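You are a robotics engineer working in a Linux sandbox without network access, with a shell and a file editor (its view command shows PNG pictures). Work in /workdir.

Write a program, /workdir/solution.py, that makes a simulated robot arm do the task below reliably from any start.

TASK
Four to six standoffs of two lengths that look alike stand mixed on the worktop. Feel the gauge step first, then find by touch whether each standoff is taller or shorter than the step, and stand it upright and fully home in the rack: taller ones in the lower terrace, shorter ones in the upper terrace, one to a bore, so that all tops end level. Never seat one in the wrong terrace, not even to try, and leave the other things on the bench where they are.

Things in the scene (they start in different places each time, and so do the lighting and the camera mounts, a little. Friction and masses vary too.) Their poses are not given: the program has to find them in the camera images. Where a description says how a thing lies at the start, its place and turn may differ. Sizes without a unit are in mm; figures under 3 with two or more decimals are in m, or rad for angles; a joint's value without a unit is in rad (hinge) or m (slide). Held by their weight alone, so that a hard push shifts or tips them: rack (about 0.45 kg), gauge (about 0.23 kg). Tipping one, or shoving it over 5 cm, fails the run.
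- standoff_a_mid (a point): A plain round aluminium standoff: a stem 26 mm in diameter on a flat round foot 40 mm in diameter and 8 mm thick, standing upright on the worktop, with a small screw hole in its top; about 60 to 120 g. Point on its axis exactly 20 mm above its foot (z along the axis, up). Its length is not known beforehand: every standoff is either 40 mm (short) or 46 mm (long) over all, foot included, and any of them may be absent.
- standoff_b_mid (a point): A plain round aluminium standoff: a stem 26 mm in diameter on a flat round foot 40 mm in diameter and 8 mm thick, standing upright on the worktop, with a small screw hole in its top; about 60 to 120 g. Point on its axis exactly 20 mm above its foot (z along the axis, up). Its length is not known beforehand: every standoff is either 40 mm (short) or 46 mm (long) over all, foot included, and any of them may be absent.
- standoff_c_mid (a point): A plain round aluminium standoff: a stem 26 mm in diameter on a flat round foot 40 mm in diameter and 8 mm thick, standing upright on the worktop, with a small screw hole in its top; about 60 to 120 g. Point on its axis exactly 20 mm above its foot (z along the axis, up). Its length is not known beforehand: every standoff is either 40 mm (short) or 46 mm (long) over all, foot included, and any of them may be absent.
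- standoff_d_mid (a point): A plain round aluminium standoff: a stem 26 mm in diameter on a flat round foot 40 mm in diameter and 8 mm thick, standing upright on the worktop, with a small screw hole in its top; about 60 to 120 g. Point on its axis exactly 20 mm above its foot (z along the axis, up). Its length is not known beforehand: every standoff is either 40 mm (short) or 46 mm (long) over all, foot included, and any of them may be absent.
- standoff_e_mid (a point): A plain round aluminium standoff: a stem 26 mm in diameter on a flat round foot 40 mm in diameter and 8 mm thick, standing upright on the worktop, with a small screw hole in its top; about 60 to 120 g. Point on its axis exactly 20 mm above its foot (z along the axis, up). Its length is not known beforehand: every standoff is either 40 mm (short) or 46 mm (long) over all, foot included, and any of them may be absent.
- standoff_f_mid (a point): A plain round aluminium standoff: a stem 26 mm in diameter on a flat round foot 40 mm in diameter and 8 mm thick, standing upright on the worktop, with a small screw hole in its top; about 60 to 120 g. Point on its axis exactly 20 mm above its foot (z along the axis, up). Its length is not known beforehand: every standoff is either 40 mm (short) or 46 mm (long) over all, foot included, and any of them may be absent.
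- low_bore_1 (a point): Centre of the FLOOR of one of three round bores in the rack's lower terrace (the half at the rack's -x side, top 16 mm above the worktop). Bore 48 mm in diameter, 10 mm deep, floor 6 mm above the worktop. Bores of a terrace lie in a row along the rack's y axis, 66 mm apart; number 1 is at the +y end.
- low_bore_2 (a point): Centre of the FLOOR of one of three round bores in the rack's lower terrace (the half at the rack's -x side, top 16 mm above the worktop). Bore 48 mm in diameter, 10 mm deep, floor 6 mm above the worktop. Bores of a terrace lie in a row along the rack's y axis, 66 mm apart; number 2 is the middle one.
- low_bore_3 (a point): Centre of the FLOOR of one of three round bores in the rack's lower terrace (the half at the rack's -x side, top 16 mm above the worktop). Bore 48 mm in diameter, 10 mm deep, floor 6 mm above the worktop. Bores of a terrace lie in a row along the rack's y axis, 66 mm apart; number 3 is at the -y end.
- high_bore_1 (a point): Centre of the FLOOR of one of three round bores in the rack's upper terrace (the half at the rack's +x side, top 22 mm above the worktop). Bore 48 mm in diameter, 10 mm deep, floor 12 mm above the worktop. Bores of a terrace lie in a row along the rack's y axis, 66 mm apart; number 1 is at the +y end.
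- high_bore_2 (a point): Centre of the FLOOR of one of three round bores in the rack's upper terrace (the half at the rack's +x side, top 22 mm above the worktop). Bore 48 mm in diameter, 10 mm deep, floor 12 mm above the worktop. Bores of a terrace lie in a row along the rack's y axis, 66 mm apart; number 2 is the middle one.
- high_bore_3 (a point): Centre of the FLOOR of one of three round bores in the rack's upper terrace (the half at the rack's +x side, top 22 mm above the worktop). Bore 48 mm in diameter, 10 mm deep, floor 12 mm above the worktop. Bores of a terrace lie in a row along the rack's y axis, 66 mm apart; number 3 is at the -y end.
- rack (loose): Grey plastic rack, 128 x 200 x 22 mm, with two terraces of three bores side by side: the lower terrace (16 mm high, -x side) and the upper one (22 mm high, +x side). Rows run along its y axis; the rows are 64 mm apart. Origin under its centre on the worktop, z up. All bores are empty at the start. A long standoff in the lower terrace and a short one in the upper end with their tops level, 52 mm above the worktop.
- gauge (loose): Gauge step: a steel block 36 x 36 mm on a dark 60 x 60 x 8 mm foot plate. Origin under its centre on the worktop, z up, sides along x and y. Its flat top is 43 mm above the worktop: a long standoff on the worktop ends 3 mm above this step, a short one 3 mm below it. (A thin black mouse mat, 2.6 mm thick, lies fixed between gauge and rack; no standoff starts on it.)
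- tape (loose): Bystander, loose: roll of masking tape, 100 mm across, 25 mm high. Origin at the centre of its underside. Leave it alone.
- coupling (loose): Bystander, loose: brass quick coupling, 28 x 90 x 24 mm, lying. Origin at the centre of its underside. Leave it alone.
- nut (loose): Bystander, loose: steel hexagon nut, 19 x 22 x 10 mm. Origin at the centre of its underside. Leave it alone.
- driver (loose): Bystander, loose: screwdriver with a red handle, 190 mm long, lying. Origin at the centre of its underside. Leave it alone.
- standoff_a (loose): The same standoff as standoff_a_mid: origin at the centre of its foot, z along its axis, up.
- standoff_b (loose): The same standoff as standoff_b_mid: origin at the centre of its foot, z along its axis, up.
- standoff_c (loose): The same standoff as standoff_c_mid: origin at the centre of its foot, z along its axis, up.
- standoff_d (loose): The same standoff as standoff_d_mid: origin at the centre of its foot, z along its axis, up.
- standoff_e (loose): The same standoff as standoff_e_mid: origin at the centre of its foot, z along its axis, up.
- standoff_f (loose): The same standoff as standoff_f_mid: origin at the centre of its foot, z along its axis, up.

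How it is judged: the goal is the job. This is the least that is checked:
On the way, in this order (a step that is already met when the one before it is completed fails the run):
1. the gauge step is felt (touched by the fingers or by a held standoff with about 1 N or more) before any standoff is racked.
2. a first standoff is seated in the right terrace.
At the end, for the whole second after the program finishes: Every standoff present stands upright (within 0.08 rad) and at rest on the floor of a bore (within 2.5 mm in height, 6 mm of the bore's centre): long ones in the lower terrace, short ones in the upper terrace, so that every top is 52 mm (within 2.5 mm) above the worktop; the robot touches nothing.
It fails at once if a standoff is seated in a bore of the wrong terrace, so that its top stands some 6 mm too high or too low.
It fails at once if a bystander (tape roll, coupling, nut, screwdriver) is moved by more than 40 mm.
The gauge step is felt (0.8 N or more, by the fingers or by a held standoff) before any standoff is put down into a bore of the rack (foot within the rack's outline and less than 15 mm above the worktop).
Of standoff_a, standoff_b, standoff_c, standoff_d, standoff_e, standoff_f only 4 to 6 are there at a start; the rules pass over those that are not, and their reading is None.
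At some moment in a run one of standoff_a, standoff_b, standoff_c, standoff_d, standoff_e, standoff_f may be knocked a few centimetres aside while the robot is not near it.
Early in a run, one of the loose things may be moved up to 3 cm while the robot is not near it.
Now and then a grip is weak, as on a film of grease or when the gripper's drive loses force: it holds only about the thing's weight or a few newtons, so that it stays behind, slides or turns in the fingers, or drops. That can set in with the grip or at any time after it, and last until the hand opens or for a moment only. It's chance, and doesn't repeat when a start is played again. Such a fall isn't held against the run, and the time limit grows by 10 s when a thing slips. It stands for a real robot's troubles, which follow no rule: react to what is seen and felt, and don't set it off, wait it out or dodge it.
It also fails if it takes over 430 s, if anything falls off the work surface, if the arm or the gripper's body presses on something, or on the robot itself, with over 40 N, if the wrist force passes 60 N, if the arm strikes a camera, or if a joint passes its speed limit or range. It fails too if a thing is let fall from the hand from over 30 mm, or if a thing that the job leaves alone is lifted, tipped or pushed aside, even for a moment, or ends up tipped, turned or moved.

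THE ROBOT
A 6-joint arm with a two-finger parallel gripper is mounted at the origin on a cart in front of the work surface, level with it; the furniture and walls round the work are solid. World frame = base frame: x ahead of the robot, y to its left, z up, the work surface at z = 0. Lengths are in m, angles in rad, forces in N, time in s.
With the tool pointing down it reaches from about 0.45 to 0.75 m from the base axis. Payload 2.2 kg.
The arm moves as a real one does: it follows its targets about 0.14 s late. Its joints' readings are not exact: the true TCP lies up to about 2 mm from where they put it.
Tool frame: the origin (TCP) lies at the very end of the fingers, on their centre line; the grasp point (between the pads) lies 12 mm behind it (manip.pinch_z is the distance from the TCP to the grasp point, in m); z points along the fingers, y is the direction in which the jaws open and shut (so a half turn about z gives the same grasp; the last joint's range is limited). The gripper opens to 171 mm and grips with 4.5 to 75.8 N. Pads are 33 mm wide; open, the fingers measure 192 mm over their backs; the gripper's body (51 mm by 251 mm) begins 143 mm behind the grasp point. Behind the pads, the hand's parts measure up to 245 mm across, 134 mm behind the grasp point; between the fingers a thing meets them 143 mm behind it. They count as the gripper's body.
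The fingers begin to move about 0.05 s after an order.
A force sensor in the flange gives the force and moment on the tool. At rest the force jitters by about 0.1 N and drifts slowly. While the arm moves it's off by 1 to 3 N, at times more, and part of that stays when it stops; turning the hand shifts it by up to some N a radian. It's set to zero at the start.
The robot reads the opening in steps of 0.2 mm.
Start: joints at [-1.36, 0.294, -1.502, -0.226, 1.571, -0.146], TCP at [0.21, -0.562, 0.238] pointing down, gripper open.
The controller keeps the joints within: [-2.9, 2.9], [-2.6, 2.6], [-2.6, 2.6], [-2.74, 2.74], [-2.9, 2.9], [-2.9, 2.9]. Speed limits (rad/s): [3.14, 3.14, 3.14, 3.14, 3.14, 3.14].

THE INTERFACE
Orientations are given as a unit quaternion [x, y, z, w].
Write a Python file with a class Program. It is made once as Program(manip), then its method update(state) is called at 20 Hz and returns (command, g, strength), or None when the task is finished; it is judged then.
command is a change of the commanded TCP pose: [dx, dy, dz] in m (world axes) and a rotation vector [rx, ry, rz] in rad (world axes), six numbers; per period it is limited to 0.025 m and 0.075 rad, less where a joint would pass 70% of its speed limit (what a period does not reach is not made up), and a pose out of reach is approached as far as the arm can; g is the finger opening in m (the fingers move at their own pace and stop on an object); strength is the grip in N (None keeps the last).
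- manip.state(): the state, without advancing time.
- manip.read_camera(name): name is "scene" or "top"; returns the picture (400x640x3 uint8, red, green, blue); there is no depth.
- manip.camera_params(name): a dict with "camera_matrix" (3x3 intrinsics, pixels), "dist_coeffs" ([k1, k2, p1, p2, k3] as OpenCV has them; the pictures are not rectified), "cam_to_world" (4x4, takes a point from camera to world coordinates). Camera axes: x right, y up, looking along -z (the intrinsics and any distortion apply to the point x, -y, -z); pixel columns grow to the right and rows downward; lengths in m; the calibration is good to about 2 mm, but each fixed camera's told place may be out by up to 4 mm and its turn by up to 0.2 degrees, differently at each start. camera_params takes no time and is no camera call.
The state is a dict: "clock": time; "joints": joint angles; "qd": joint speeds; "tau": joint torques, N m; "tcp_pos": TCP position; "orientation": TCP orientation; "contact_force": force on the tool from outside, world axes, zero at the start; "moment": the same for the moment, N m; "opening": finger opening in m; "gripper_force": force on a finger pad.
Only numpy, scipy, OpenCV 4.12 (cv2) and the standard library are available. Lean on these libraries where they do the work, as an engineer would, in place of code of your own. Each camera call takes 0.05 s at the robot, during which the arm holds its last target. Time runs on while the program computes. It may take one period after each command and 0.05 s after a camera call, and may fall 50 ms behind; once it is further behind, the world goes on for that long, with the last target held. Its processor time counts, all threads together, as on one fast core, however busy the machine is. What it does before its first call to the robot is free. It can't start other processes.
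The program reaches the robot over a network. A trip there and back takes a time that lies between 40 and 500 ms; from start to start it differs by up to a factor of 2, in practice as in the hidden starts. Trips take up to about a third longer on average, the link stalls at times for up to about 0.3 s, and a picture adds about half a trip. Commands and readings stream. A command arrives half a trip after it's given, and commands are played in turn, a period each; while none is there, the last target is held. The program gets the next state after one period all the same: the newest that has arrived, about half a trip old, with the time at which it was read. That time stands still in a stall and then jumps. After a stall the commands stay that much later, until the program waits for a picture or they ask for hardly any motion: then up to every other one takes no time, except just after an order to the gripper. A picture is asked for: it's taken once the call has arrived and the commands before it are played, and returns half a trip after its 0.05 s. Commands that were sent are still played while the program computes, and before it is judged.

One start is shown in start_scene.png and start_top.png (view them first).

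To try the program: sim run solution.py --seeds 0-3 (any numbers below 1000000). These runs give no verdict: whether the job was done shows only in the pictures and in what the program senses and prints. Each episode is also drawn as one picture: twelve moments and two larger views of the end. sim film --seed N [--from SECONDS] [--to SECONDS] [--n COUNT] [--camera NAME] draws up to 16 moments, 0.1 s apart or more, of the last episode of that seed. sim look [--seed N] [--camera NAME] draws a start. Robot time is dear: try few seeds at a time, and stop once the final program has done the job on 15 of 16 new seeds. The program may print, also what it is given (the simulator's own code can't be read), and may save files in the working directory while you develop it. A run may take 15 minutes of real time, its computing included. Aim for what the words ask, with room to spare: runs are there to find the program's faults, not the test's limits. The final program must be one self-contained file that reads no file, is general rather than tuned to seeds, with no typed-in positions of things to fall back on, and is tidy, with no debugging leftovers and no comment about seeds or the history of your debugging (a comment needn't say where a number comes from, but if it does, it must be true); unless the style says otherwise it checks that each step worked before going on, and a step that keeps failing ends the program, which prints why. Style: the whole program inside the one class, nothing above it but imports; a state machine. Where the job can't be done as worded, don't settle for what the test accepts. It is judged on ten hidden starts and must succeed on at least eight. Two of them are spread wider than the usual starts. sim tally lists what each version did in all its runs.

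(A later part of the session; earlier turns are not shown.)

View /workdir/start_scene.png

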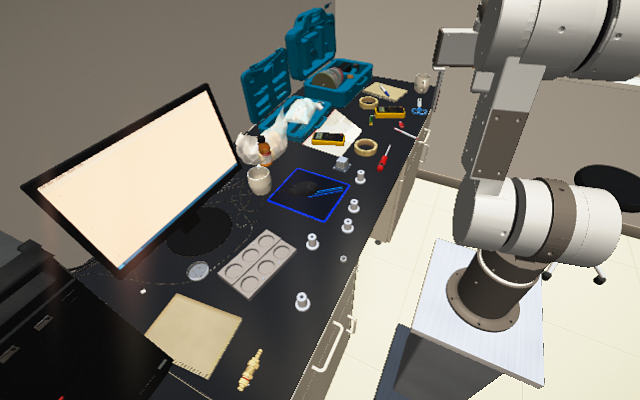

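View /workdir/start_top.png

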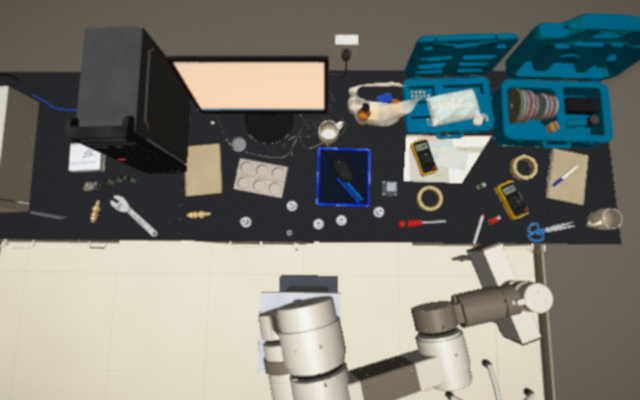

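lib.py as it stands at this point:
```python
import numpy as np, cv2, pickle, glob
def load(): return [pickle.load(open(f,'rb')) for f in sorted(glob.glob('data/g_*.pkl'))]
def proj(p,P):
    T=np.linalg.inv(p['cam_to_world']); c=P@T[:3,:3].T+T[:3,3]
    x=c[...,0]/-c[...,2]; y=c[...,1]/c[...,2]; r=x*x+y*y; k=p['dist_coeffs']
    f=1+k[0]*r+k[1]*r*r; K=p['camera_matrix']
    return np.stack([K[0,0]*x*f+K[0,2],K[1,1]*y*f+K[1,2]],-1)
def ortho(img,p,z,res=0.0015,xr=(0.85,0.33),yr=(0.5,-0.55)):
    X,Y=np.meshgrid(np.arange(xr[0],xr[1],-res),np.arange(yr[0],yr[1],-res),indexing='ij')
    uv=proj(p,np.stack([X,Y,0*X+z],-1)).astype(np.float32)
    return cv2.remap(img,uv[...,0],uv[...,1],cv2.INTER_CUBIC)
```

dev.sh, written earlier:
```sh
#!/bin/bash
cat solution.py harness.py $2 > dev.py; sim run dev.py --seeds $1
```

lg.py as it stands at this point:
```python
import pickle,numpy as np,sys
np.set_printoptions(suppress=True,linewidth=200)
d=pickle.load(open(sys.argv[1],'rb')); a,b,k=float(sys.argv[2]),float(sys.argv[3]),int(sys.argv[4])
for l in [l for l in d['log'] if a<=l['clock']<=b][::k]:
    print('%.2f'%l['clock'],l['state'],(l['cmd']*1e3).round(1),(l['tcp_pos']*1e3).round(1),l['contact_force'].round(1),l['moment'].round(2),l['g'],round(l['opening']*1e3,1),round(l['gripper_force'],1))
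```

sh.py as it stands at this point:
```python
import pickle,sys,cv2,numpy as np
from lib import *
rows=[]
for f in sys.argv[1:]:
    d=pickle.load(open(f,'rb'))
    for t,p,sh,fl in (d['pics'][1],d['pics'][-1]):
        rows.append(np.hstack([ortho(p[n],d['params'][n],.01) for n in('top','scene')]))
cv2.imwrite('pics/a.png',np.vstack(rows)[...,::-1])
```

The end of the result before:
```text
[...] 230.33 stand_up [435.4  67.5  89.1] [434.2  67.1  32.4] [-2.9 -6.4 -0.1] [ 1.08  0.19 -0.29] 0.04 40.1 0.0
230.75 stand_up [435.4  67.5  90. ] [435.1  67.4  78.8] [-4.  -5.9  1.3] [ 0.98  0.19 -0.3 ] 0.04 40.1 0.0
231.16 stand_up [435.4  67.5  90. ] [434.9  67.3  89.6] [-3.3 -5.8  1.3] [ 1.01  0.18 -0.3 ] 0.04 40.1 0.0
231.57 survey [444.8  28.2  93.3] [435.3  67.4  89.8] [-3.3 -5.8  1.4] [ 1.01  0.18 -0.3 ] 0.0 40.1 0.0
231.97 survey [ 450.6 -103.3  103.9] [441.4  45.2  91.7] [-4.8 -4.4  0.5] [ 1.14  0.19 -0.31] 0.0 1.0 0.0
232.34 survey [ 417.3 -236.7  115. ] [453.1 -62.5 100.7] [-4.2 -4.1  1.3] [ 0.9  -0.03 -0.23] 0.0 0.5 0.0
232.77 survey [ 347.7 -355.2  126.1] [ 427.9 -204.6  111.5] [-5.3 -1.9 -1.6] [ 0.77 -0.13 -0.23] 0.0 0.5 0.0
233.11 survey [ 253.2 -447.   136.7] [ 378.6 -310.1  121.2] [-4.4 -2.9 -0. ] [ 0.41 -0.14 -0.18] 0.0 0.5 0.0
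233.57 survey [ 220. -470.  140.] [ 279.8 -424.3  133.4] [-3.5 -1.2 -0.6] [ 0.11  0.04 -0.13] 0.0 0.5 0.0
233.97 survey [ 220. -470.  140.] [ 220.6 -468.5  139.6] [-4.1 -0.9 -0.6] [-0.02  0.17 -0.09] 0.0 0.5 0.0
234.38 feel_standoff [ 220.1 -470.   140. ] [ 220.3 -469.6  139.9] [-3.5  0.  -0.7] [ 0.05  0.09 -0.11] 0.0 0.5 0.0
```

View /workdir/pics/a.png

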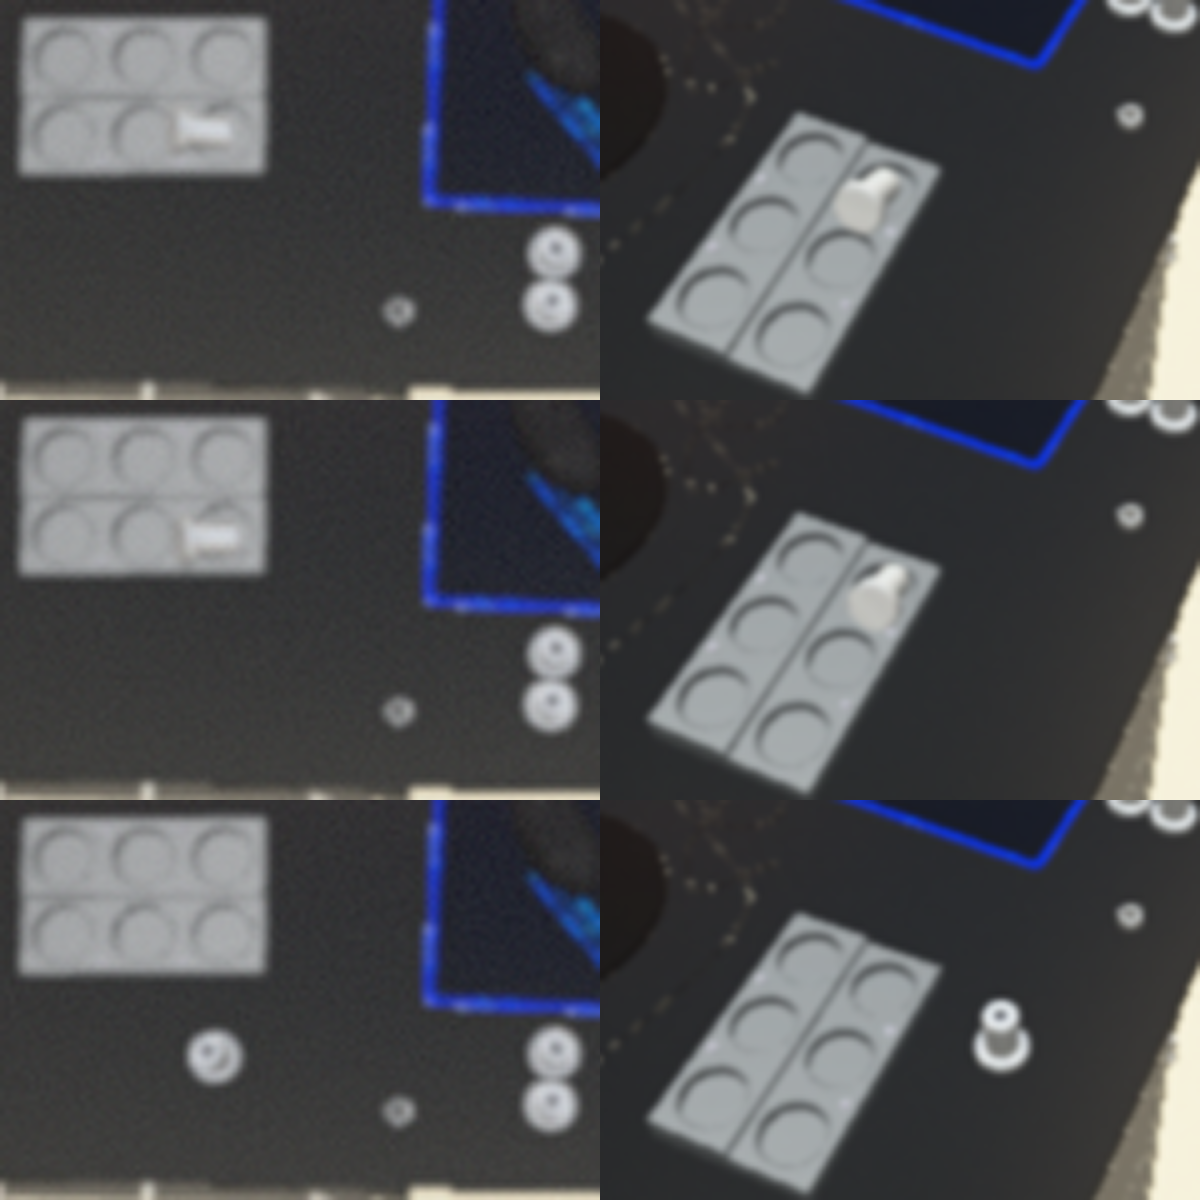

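```bash
cd /workdir; sim film --seed 5 --from 120 --to 124 --n 6 --camera scene; cat > harness.py <<'E'

import pickle as _pk, time as _tm, os as _os
_Base = Program
class Program(_Base):
    def __init__(s, m):
        super().__init__(m); s.log=[]; s.pics=[]; s.name='data/r_%d'%(_tm.time()*1000); print(s.name)
        s.fh=open(s.name+'.log','wb',buffering=0)
        _pk.dump(('params',{n:s.manip.camera_params(n) for n in s.cameras}),s.fh)
    def take_pictures(s):
        super().take_pictures(); _pk.dump(('pics',(s.now['clock'],dict(s.pictures),{n:c['shift'] for n,c in s.cameras.items()},set(s.filled))),s.fh)
    def update(s, st):
        out = super().update(st)
        _pk.dump(('log',dict(st,cmd=s.position.copy(),state=s.state,g=s.opening,rack=s.rack)),s.fh)
        return out
E
cat >> lib.py <<'E'
def run(f):
    if f.endswith('.pkl'): return pickle.load(open(f,'rb'))
    d=dict(log=[],pics=[]); h=open(f if f.endswith('.log') else f+'.log','rb')
    while True:
        try: k,v=pickle.load(h)
        except Exception: break
        if k=='params': d[k]=v
        else: d[k].append(v)
    d['rack']=d['log'][-1]['rack']; return d
E
sed -i "s/d=pickle.load(open(sys.argv\[1\],'rb'))/from lib import run; d=run(sys.argv[1])/" lg.py
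sed -i "s/pickle.load(open(f,'rb'))/run(f)/" sh.py t4.py; sed -i "s/pickle.load(open(f,'rb'))/__import__('lib').run(f)/" weak.py
cat > inj_fall.py <<'E'

_H = Program
class Program(_H):
    "drops at several heights and speeds over the clear strip"
    def __init__(s, m):
        super().__init__(m); s.plan=[(.075,0),(.075,.06),(.064,.06),(.075,.10),(.064,.10),(.05,.10),(.05,.16),(.064,.16),(.075,.06),(.075,.1),(.064,.06),(.05,.06)]; s.open_for=0; s.calibrated=True
    def survey(s):
        s.count=0
        n=yield from super().survey()
        s.say('upright: %d'%len(s.standoffs)); return n
    def carry(s):
        if not s.plan: return None
        z,v=s.plan.pop(0); spot=s.clear_spot(); t=s.upright(s.rng()); d=0.05j
        yield from s.convey(spot+d*(v>0),t); yield from s.move(z=z)
        s.held=None; s.say('drop z=%g v=%g'%(z,v))
        g=s.follow([spot-d*(v>0)*1.5],z,t,max(v,.01))
        for c in g:
            if s.position[1]<spot.imag+.01: s.opening=0.0275
            yield c
        s.opening=0.0275
        for i in range(15): yield np.zeros(6)
        return 'survey'
    def rng(s): return np.random.uniform(-.5,.5)
E
time ./dev.sh 8-9 inj_fall.py | grep -v "top [+-]"
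```

```bash
cd /workdir; ls -t pics | head -4
```

```text
picture: /workdir/pics/part_2_5.png
seed 8: ran (296.48 s, 5.44 s of it while the program computed)
  peaks (forces smoothed over 0.04 s; joint_speed as a share of its limit): {'wrist_N': 28.86, 'joint_speed': 0.54}
  printed:
    data/r_1799224285227
       3.9 s  upright: 5
      12.3 s  gauge step felt at 43.3 mm
      15.4 s  upright: 5
      33.0 s  carry: the standoff slipped from the fingers
      37.4 s  upright: 5
      64.6 s  drop z=0.075 v=0.06
      71.2 s  upright: 4
      94.7 s  drop z=0.064 v=0.06
     102.1 s  upright: 3
     122.9 s  drop z=0.075 v=0.1
     128.0 s  upright: 2
     128.0 s  fetching a standoff tilted by 0.00 rad to a clear spot
     155.6 s  upright: 2
     177.1 s  drop z=0.064 v=0.1
     183.1 s  upright: 1
     183.1 s  fetching a standoff tilted by 0.00 rad to a clear spot
     209.9 s  upright: 1
     232.4 s  drop z=0.05 v=0.1
     237.9 s  upright: 1
     260.9 s  drop z=0.05 v=0.16
     266.2 s  upright: 1
     288.3 s  drop z=0.064 v=0.16
     293.1 s  upright: 0
     294.9 s  done: 0 standoffs seated
seed 9: ran (119.92 s, 2.63 s of it while the program computed)
  peaks (forces smoothed over 0.04 s; joint_speed as a share of its limit): {'wrist_N': 19.62, 'joint_speed': 0.55}
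  printed:
    data/r_1799224285239
       3.8 s  upright: 4
      12.0 s  gauge step felt at 43.3 mm
      14.9 s  upright: 4
      34.4 s  drop z=0.075 v=0
      39.1 s  upright: 3
      58.6 s  drop z=0.075 v=0.06
      65.7 s  upright: 2
      86.2 s  drop z=0.064 v=0.06
      92.8 s  upright: 1
     111.9 s  drop z=0.075 v=0.1
     116.9 s  upright: 0
     118.3 s  done: 0 standoffs seated
seed 8 drawn, picture: /workdir/pics/film_24_8.png
seed 9 drawn, picture: /workdir/pics/film_24_9.png
2 run

real	3m14.916s
user	0m0.021s
sys	0m0.019s
```

```text
film_24_9.png
film_24_8.png
part_2_5.png
a.png
```

View /workdir/pics/part_2_5.png

```bash
cd /workdir; python3 lg.py data/r_1799224285227 28 33.5 2;  python3 lg.py data/r_1799224285239 33 37 1;python3 sh.py data/r_1799224285227 data/r_1799224285239
```

View /workdir/pics/a.png

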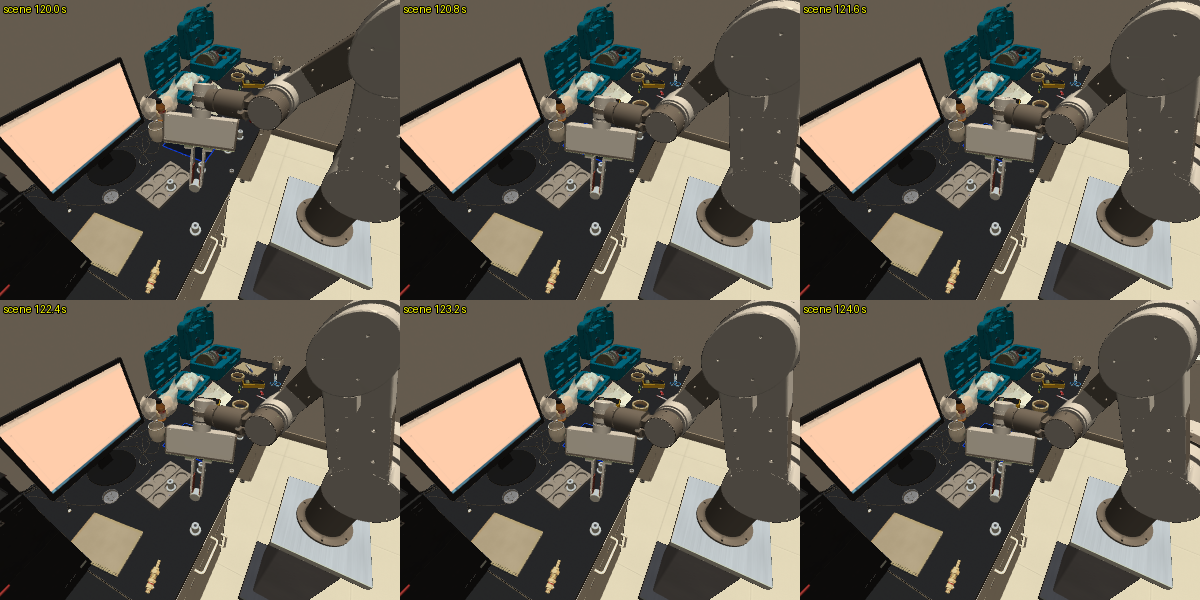

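```text
28.02 grip [477.3  25.   17.3] [477.3  25.   17.4] [6.3 6.8 0.2] [0.03 0.02 0.02] 0.0 36.1 0.0
28.12 grip [477.3  25.   17.3] [477.3  25.   17.3] [6.2 6.7 0.3] [ 0.02 -0.01  0.03] 0.0 25.6 16.0
28.22 grip [477.3  25.   17.3] [477.3  25.   17.3] [6.1 6.6 0.1] [ 0.01 -0.01  0.02] 0.0 25.6 16.0
28.32 grip [477.3  25.   17.3] [477.3  25.   17.3] [ 6.1  6.3 -0.2] [0.02 0.01 0.02] 0.04 25.6 16.0
28.40 grip [477.3  25.   17.3] [477.3  25.   17.3] [6.3 6.5 0.1] [0.02 0.01 0.01] 0.04 25.6 16.0
28.52 grip [477.3  25.   17.3] [477.3  25.   17.3] [6.3 6.5 0. ] [0.02 0.01 0.02] 0.04 25.6 16.0
28.62 grip [477.3  25.   17.3] [477.3  25.   17.3] [6.5 6.5 0. ] [0.02 0.01 0.03] 0.04 25.6 16.0
28.74 grip [477.3  25.   17.3] [477.3  25.   17.3] [6.1 6.4 0.2] [0.03 0.01 0.02] 0.04 26.6 0.0
28.83 grip [477.3  25.   17.3] [477.3  25.   17.4] [6.2 6.6 0.4] [0.02 0.01 0.02] 0.04 35.2 0.0
28.93 grip [477.3  25.   17.3] [477.3  25.   17.4] [6.2 6.5 0.2] [0.02 0.01 0.02] 0.04 39.4 0.0
29.03 grip [477.3  25.   17.3] [477.3  25.   17.4] [6.2 6.5 0.3] [0.03 0.02 0.02] 0.04 39.9 0.0
29.05 grip [477.3  25.   17.3] [477.3  25.   17.4] [6.2 6.4 0.2] [0.03 0.02 0.02] 0.04 39.9 0.0
29.15 grip [477.3  25.   17.3] [477.3  25.   17.4] [6.2 6.5 0.2] [0.02 0.02 0.03] 0.04 39.9 0.0
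29.34 grip [477.3  25.   17.3] [477.3  25.   17.4] [6.3 6.7 0.2] [0.03 0.02 0.03] 0.04 40.1 0.0
29.43 grip [477.3  25.   17.3] [477.3  25.   17.4] [ 6.1  6.8 -0.1] [0.03 0.02 0.02] 0.04 40.1 0.0
29.53 grip [477.3  25.   17.3] [477.3  25.   17.4] [ 6.5  6.2 -0.3] [0.02 0.02 0.02] 0.04 40.1 0.0
29.62 grip [477.3  25.   17.3] [477.3  25.   17.4] [6.8 5.4 0.1] [0.02 0.02 0.02] 0.04 40.1 0.0
29.66 grip [477.3  25.   17.3] [477.3  25.   17.4] [6.6 5.6 0.2] [0.03 0.02 0.01] 0.04 40.1 0.0
29.75 grip [477.3  25.   17.3] [477.3  25.   17.4] [ 7.1  5.2 -0.2] [ 0.03  0.02 -0.  ] 0.04 40.1 0.0
29.93 grip [477.3  25.   17.3] [477.3  25.   17.4] [ 6.6  4.5 -0.2] [ 0.04  0.01 -0.03] 0.04 40.1 0.0
30.02 grip [477.3  25.   17.3] [477.3  25.   17.4] [6.5 2.9 0.8] [ 0.03  0.03 -0.02] 0.04 40.1 0.0
30.12 grip [477.3  25.   17.3] [477.3  25.   17.4] [7.2 4.  0.3] [ 0.03  0.02 -0.04] 0.04 40.1 0.0
30.23 grip [477.3  25.   17.3] [477.3  25.   17.4] [6.9 2.8 0.2] [ 0.03  0.02 -0.04] 0.04 40.1 0.0
30.35 grip [477.3  25.   17.3] [477.3  25.   17.4] [6.8 2.6 0.3] [ 0.04  0.02 -0.05] 0.04 40.1 0.0
30.44 grip [477.3  25.   17.3] [477.3  25.   17.4] [6.7 2.3 0.4] [ 0.03  0.01 -0.06] 0.04 40.1 0.0
30.53 grip [477.3  25.   17.3] [477.3  25.   17.4] [ 6.1  1.6 -0.2] [ 0.03  0.02 -0.05] 0.04 40.1 0.0
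30.65 grip [477.3  25.   17.3] [477.3  25.   17.4] [ 6.7  1.2 -0.2] [ 0.03  0.01 -0.08] 0.04 40.1 0.0
30.75 grip [477.3  25.   17.3] [477.3  25.   17.4] [ 6.2  0.8 -0.2] [ 0.04  0.03 -0.06] 0.04 40.1 0.0
30.84 grip [477.3  25.   17.3] [477.3  25.   17.4] [ 5.7  1.3 -0.3] [ 0.03  0.02 -0.06] 0.04 40.1 0.0
30.94 grip [477.3  25.   17.3] [477.3  25.   17.4] [5.5 0.5 0.3] [ 0.03  0.02 -0.07] 0.04 40.1 0.0
31.02 grip [477.3  25.   17.3] [477.3  25.   17.4] [ 5.   0.2 -0.5] [ 0.03  0.01 -0.06] 0.04 40.1 0.0
31.13 grip [477.3  25.   17.3] [477.3  25.   17.4] [ 5.1  0.2 -0.2] [ 0.03  0.02 -0.06] 0.04 40.1 0.0
31.23 grip [477.3  25.   17.3] [477.3  25.   17.4] [ 4.9  0.4 -0.1] [ 0.03  0.02 -0.06] 0.0 40.1 0.0
31.33 grip [477.3  25.   17.3] [477.3  25.   17.3] [ 5.   0.1 -0.1] [ 0.03  0.02 -0.06] 0.0 40.1 0.0
31.40 grip [477.3  25.   17.3] [477.3  25.   17.3] [5.  0.2 0.1] [ 0.02  0.02 -0.05] 0.0 40.1 0.0
31.54 grip [477.3  25.   17.3] [477.3  25.   17.3] [ 5.2  0.3 -0. ] [ 0.04  0.02 -0.06] 0.0 40.1 0.0
31.64 grip [477.3  25.   17.3] [477.3  25.   17.3] [5.1 0.3 0.1] [ 0.04  0.02 -0.06] 0.0 36.6 0.0
31.75 grip [477.3  25.   17.3] [477.3  25.1  17.3] [ 5.3  0.1 -0.1] [ 0.01  0.02 -0.05] 0.0 25.6 16.0
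31.84 grip [477.3  25.   17.3] [477.3  25.1  17.3] [ 5.3  0.  -0.1] [ 0.01  0.01 -0.06] 0.0 25.6 16.0
31.93 carry [477.3  25.   17.3] [477.3  25.1  17.3] [ 5.2 -0.  -0.1] [ 0.02  0.02 -0.05] 0.0 25.6 16.0
32.04 carry [477.3  25.   18.8] [477.3  25.1  17.3] [ 5.2  0.1 -0.2] [ 0.08  0.04 -0.06] 0.0 25.7 9.4
32.12 carry [477.3  25.   23.2] [477.3  25.1  17.3] [ 5.2  0.1 -0. ] [ 0.08  0.05 -0.05] 0.0 25.7 9.4
32.20 carry [477.3  25.   29.3] [477.3  25.1  17.3] [5.1 0.2 0. ] [ 0.08  0.04 -0.06] 0.0 25.7 9.4
32.28 carry [477.3  25.   35.4] [477.3  25.1  17.3] [ 5.   0.3 -0.1] [ 0.08  0.04 -0.06] 0.0 25.7 9.4
32.43 carry [477.3  25.   41.5] [477.3  25.1  17.3] [5. 0. 0.] [ 0.08  0.04 -0.06] 0.0 25.7 9.4
32.54 carry [477.3  25.   47.7] [476.4  25.1  17.6] [ 5.1  0.2 -1.8] [ 0.01  0.01 -0.06] 0.0 25.7 9.4
32.65 carry [477.3  25.   53.8] [475.6  25.2  21.3] [ 4.7  0.5 -1.4] [ 0.04  0.01 -0.05] 0.0 25.7 9.4
32.73 carry [477.3  25.   60. ] [476.1  25.2  26.5] [ 5.3  0.1 -0.6] [ 0.04  0.03 -0.06] 0.0 25.7 9.4
32.84 carry [477.3  25.   66.1] [477.2  25.1  34. ] [ 5.6 -0.4 -1.7] [ 0.03 -0.02 -0.05] 0.0 25.4 9.4
32.92 carry [477.3  25.   71.6] [477.4  25.   39.3] [3.3 0.  3.4] [ 0.08  0.25 -0.06] 0.0 20.9 3.6
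33.02 recover [477.3  25.   73.4] [477.4  24.9  45.4] [ 5.2  0.2 -0.2] [ 0.    0.02 -0.06] 0.0 3.0 0.0
33.14 recover [477.3  25.   82.7] [477.1  25.   52.3] [ 5.5  0.2 -0.1] [ 0.03  0.01 -0.06] 0.0 0.5 0.0
33.25 recover [477.3  25.   94.4] [477.2  25.   58.9] [ 5.5 -0.3 -0.7] [ 0.02  0.01 -0.06] 0.0 0.5 0.0
33.35 recover [477.3  25.   99.8] [477.2  25.   65. ] [ 4.9  0.5 -0.3] [ 0.02  0.01 -0.05] 0.0 0.5 0.0
33.45 recover [477.3  25.  100. ] [477.9  25.   70.6] [ 5.1  0.6 -0. ] [ 0.04 -0.02 -0.05] 0.0 0.5 0.0
33.04 carry [491.1 188.9  75. ] [491.3 189.   73.3] [-0.9  2.7 -1.2] [ 0.01  0.02 -0.02] 0.0 25.6 16.0
33.07 carry [491.1 188.9  75. ] [491.2 189.   73.7] [-0.9  2.  -1.5] [ 0.02  0.03 -0.02] 0.0 25.6 16.0
33.12 carry [491.1 188.9  75. ] [491.1 188.9  74.4] [-1.4  1.6 -1.5] [ 0.01  0.01 -0.01] 0.0 25.6 16.0
33.17 carry [490.9 188.9  75. ] [491.1 188.9  74.7] [-0.9  1.6 -1.5] [ 0.02 -0.   -0.01] 0.0 25.6 16.0
33.23 carry [489.7 189.   75. ] [490.9 188.9  74.6] [-0.7  1.6 -2. ] [ 0.02  0.   -0.  ] 0.0 25.6 16.0
33.27 carry [487.  189.2  75. ] [490.8 188.8  74.5] [-1.1  1.7 -2.3] [ 0.    0.   -0.01] 0.0 25.6 16.0
33.32 carry [483.2 189.4  75. ] [490.7 188.8  74.5] [-1.1  1.9 -2.3] [ 0.    0.01 -0.02] 0.0 25.6 16.0
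33.37 carry [479.3 189.6  75. ] [490.8 188.8  74.5] [-1.   1.9 -2.4] [ 0.01 -0.   -0.01] 0.0 25.6 16.0
33.45 carry [475.4 189.8  75. ] [490.9 188.8  74.6] [-1.1  1.7 -2.1] [ 0.01 -0.   -0.02] 0.0 25.6 16.0
33.50 carry [471.6 189.9  75. ] [490.9 188.9  74.7] [-0.9  1.9 -2.1] [ 0.01 -0.01 -0.02] 0.0 25.6 16.0
33.55 carry [468.9 190.   75. ] [491.  188.9  74.8] [-1.   2.  -2.2] [ 0.   -0.01 -0.01] 0.0 25.6 16.0
33.60 carry [467.7 190.   75. ] [491.  188.9  74.9] [-1.   1.9 -2.3] [ 0.   -0.01 -0.01] 0.0 25.6 16.0
33.64 carry [467.5 190.   75. ] [491.  188.9  74.9] [-1.   2.1 -2.5] [ 0.01 -0.   -0.01] 0.0 25.6 16.0
33.69 carry [467.5 190.   75. ] [490.9 188.8  75.3] [ 0.   2.5 -1.4] [ 0.03 -0.08 -0.01] 0.0 25.6 16.0
33.74 carry [467.5 190.   75. ] [489.7 188.6  75.4] [-0.   1.9 -0.5] [-0.02 -0.11 -0.  ] 0.0 25.6 16.0
33.79 carry [467.5 190.   75. ] [487.  188.7  75.3] [-0.5  1.5 -0.9] [ 0.   -0.05 -0.  ] 0.0 25.6 16.0
33.83 carry [467.5 190.   75. ] [484.7 188.8  75.2] [-0.8  2.4 -0.5] [ 0.02 -0.01 -0.01] 0.0 25.6 16.0
33.85 carry [467.5 190.   75. ] [482.9 188.9  75.2] [-0.3  2.6 -0.9] [ 0.01 -0.01 -0.02] 0.0 25.6 16.0
33.90 carry [467.5 190.   75. ] [479.2 189.1  75.2] [ 0.6  0.9 -1. ] [ 0.02  0.02 -0.01] 0.0 25.6 16.0
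33.98 carry [467.5 190.   75. ] [473.9 189.4  75.4] [-1.3  1.8 -1.2] [ 0.02  0.07 -0.02] 0.0 25.6 16.0
34.02 carry [467.5 190.   75. ] [471.2 189.6  75.5] [-1.   2.  -1.6] [ 0.02  0.1  -0.02] 0.0 25.6 16.0
34.05 carry [467.5 190.   75. ] [470.2 189.6  75.5] [-1.1  1.8 -1.2] [ 0.02  0.11 -0.02] 0.0 25.6 16.0
34.10 carry [467.5 190.   75. ] [469.1 189.7  75.6] [-0.4  1.6 -1.4] [ 0.01  0.08 -0.03] 0.0 25.6 16.0
34.15 carry [467.5 190.   75. ] [468.7 189.7  75.7] [-0.3  1.2 -1.5] [ 0.01  0.04 -0.02] 0.0 25.6 16.0
34.25 carry [467.5 190.   75. ] [468.3 189.8  75.6] [-0.1  1.6 -1.8] [ 0.01  0.03 -0.02] 0.0 25.6 16.0
34.30 carry [467.5 190.   75. ] [468.1 189.8  75.4] [ 0.1  1.7 -1.7] [ 0.    0.03 -0.02] 0.0 25.6 16.0
34.35 carry [467.5 190.   75. ] [468.  189.8  75.4] [ 0.2  1.4 -1.6] [ 0.02  0.03 -0.02] 0.0 25.6 16.0
34.38 carry [467.5 190.   75. ] [467.9 189.9  75.3] [ 0.2  1.3 -1.5] [ 0.01  0.03 -0.02] 0.0 25.6 16.0
34.43 carry [467.5 190.   75. ] [467.9 189.9  75.3] [-0.3  1.7 -1.7] [ 0.01  0.01 -0.01] 0.0275 25.6 16.0
34.48 carry [467.5 190.   75. ] [467.8 189.9  75.2] [-0.3  1.7 -1.9] [ 0.01  0.02 -0.01] 0.0275 25.6 16.0
34.55 carry [467.5 190.   75. ] [467.7 190.   75.2] [-0.   1.7 -2. ] [ 0.01  0.02 -0.02] 0.0275 25.6 16.0
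34.60 carry [467.5 190.   75. ] [467.7 190.   75.2] [ 0.1  1.6 -1.9] [ 0.01  0.02 -0.02] 0.0275 25.6 16.0
34.62 carry [467.5 190.   75. ] [467.7 190.   75.2] [ 0.1  1.5 -1.6] [ 0.01  0.02 -0.02] 0.0275 25.6 16.0
34.67 carry [467.5 190.   75. ] [467.6 190.   75.1] [ 0.2  2.1 -1.6] [ 0.01  0.02 -0.02] 0.0275 25.6 16.0
34.72 carry [467.5 190.   75. ] [467.6 190.   75.1] [ 0.2  1.9 -1.6] [ 0.01  0.01 -0.02] 0.0275 25.6 16.0
34.78 carry [467.5 190.   75. ] [467.6 190.   75.1] [ 0.1  1.8 -1.7] [ 0.01  0.02 -0.02] 0.0275 25.6 16.0
34.85 carry [467.5 190.   75. ] [467.7 190.   75.2] [ 0.1  1.8 -1.1] [-0.    0.03 -0.02] 0.0275 26.7 0.0
34.90 carry [467.5 190.   75. ] [467.9 190.1  75.4] [ 0.3  1.6 -0.8] [ 0.01 -0.   -0.03] 0.0275 27.2 0.0
34.95 carry [467.5 190.   75. ] [467.9 190.1  75.3] [ 0.3  1.7 -0.7] [ 0.    0.02 -0.02] 0.0275 27.4 0.0
35.00 carry [467.5 190.   75. ] [467.8 190.1  75.3] [ 0.4  1.8 -1. ] [ 0.01  0.03 -0.03] 0.0275 27.4 0.0
35.05 carry [467.5 190.   75. ] [467.9 190.1  75.4] [ 0.5  1.5 -0.9] [ 0.01  0.01 -0.02] 0.0275 27.6 0.0
35.08 carry [467.5 190.   75. ] [467.9 190.1  75.4] [ 0.5  1.6 -0.7] [ 0.    0.01 -0.02] 0.0275 27.6 0.0
35.13 carry [467.5 190.   75. ] [467.8 190.1  75.3] [-0.1  1.6 -0.9] [ 0.01  0.03 -0.02] 0.0275 27.6 0.0
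35.20 survey [467.5 190.   75.3] [467.8 190.1  75.3] [-0.1  1.4 -0.7] [ 0.01  0.02 -0.01] 0.0275 27.6 0.0
35.25 survey [467.5 190.   77.8] [467.8 190.1  75.3] [-0.1  1.6 -0.8] [ 0.01  0.01 -0.01] 0.0275 27.6 0.0
35.27 survey [467.5 190.   82.5] [467.7 190.1  75.3] [-0.2  1.4 -0.8] [ 0.01  0.01 -0.01] 0.0275 27.6 0.0
35.33 survey [467.5 190.   87.2] [467.7 190.1  75.2] [-0.1  1.6 -1.1] [ 0.01  0.01 -0.01] 0.0275 27.6 0.0
35.38 survey [467.5 190.   89.7] [467.7 190.1  75.3] [-0.1  1.5 -1. ] [ 0.01  0.01 -0.02] 0.0275 27.6 0.0
35.39 survey [467.5 190.   90. ] [467.7 190.1  75.3] [-0.2  1.6 -0.9] [ 0.01  0.01 -0.01] 0.0275 27.6 0.0
35.44 survey [467.5 189.9  90. ] [467.7 190.1  75.2] [-0.3  1.7 -0.8] [ 0.    0.01 -0.01] 0.0 27.6 0.0
35.52 survey [467.8 189.3  90. ] [467.7 190.1  75.2] [-0.2  1.6 -0.9] [ 0.01  0.02 -0.01] 0.0 27.6 0.0
35.58 survey [468.4 187.7  90.2] [467.7 190.1  75.2] [-0.1  1.3 -0.9] [ 0.01  0.01 -0.01] 0.0 27.6 0.0
35.63 survey [469.7 184.5  90.4] [467.7 190.1  75.2] [ 0.   1.7 -1. ] [ 0.02 -0.02 -0.  ] 0.0 27.6 0.0
35.68 survey [471.6 179.6  90.7] [466.8 189.8  75.2] [ 0.3  1.9 -1.1] [ 0.01 -0.04 -0.01] 0.0 27.6 0.0
35.74 survey [474.4 172.6  91.2] [465.  189.5  76.5] [-1.1  1.5 -2.7] [ 0.01  0.09 -0.01] 0.0 27.6 0.0
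35.79 survey [477.9 163.5  91.8] [465.4 189.6  80.6] [-1.3  2.  -1.6] [-0.01  0.08 -0.01] 0.0 27.6 0.0
35.84 survey [481.7 152.2  92.6] [467.5 190.   86.1] [-0.8  3.  -0.2] [-0.01 -0.01  0.  ] 0.0 27.6 0.0
35.89 survey [486.1 139.   93.5] [469.3 190.5  90.1] [-0.2  2.1  1.1] [ 0.03 -0.06 -0.01] 0.0 26.1 0.0
35.93 survey [490.3 124.1  94.5] [469.5 190.5  91.4] [-0.6  2.5  0.7] [ 0.01 -0.04 -0.01] 0.0 22.4 0.0
35.96 survey [494.4 108.   95.6] [469.1 190.4  91.4] [-1.1  2.2  0.3] [ 0.   -0.02 -0.  ] 0.0 19.7 0.0
36.01 survey [498.2  91.2  96.7] [468.  190.   90.5] [-1.3  2.6 -0.9] [ 0.08  0.07 -0.01] 0.0 13.7 0.0
36.09 survey [501.2  74.2  97.8] [468.4 187.1  90. ] [-0.8  2.8 -0.5] [ 0.11  0.05 -0.01] 0.0 3.8 0.0
36.14 survey [503.8  57.1  98.9] [469.7 183.7  90. ] [-1.1  3.6 -0.1] [ 0.15  0.05 -0.01] 0.0 1.3 0.0
36.17 survey [505.8  39.9 100. ] [470.5 181.3  90. ] [-0.9  3.6 -0.3] [ 0.14  0.07 -0.02] 0.0 0.8 0.0
36.22 survey [507.1  22.7 101.1] [472.7 175.   90.2] [-1.4  3.3 -0.7] [ 0.14  0.07 -0.01] 0.0 0.5 0.0
36.27 survey [508.    5.5 102.2] [475.9 166.9  90.8] [-1.6  3.4  0.2] [ 0.14  0.05 -0.02] 0.0 0.5 0.0
36.35 survey [508.2 -11.8 103.3] [482.3 149.1  92.1] [-0.9  3.3 -1.2] [ 0.14  0.02 -0.  ] 0.0 0.5 0.0
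36.38 survey [507.8 -29.1 104.4] [484.4 142.7  92.6] [-0.5  2.9 -0.2] [ 0.12  0.02 -0.01] 0.0 0.5 0.0
36.40 survey [506.9 -46.3 105.6] [486.5 135.9  93. ] [-0.4  2.7 -0.8] [0.11 0.01 0.  ] 0.0 0.5 0.0
36.45 survey [505.3 -63.5 106.7] [490.7 121.2  94. ] [-1.4  2.2 -0.8] [ 0.09 -0.01 -0.01] 0.0 0.5 0.0
36.45 survey [503.1 -80.7 107.8] [490.7 121.2  94. ] [-1.4  2.2 -0.8] [ 0.09 -0.01 -0.01] 0.0 0.5 0.0
36.45 survey [500.6 -97.7 108.9] [490.7 121.2  94. ] [-1.4  2.2 -0.8] [ 0.09 -0.01 -0.01] 0.0 0.5 0.0
36.60 survey [ 497.2 -114.7  110. ] [501.3  72.1  97.3] [-1.   2.4 -1.4] [ 0.01 -0.03 -0.01] 0.0 0.5 0.0
36.65 survey [ 493.3 -131.5  111.1] [503.7  55.   98.4] [-1.5  2.9 -1.4] [ 0.01 -0.04 -0.01] 0.0 0.5 0.0
36.70 survey [ 489.  -148.2  112.2] [505.6  37.9  99.5] [ 0.   2.5 -1.6] [ 0.01 -0.03 -0.01] 0.0 0.5 0.0
36.80 survey [ 483.9 -164.7  113.3] [507.7  11.6 101.5] [-0.4 -2.   0.4] [-0.41 -0.02 -0.01] 0.0 0.5 0.0
36.83 survey [ 478.4 -181.1  114.4] [507.8   9.3 101.7] [0.  1.3 0.3] [-0.06 -0.02 -0.02] 0.0 0.5 0.0
36.88 survey [ 472.3 -197.3  115.6] [507.6   4.3 101.7] [-0.4  6.9 -0.7] [ 0.49  0.   -0.01] 0.0 0.5 0.0
36.92 survey [ 465.6 -213.2  116.7] [507.3  -7.1 102. ] [-0.4  3.9 -0.3] [ 0.18  0.01 -0.01] 0.0 0.5 0.0
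37.00 survey [ 458.5 -228.9  117.8] [507.1 -29.2 103.6] [-0.7  2.7  0.1] [ 0.12 -0.03 -0.02] 0.0 0.5 0.0
```

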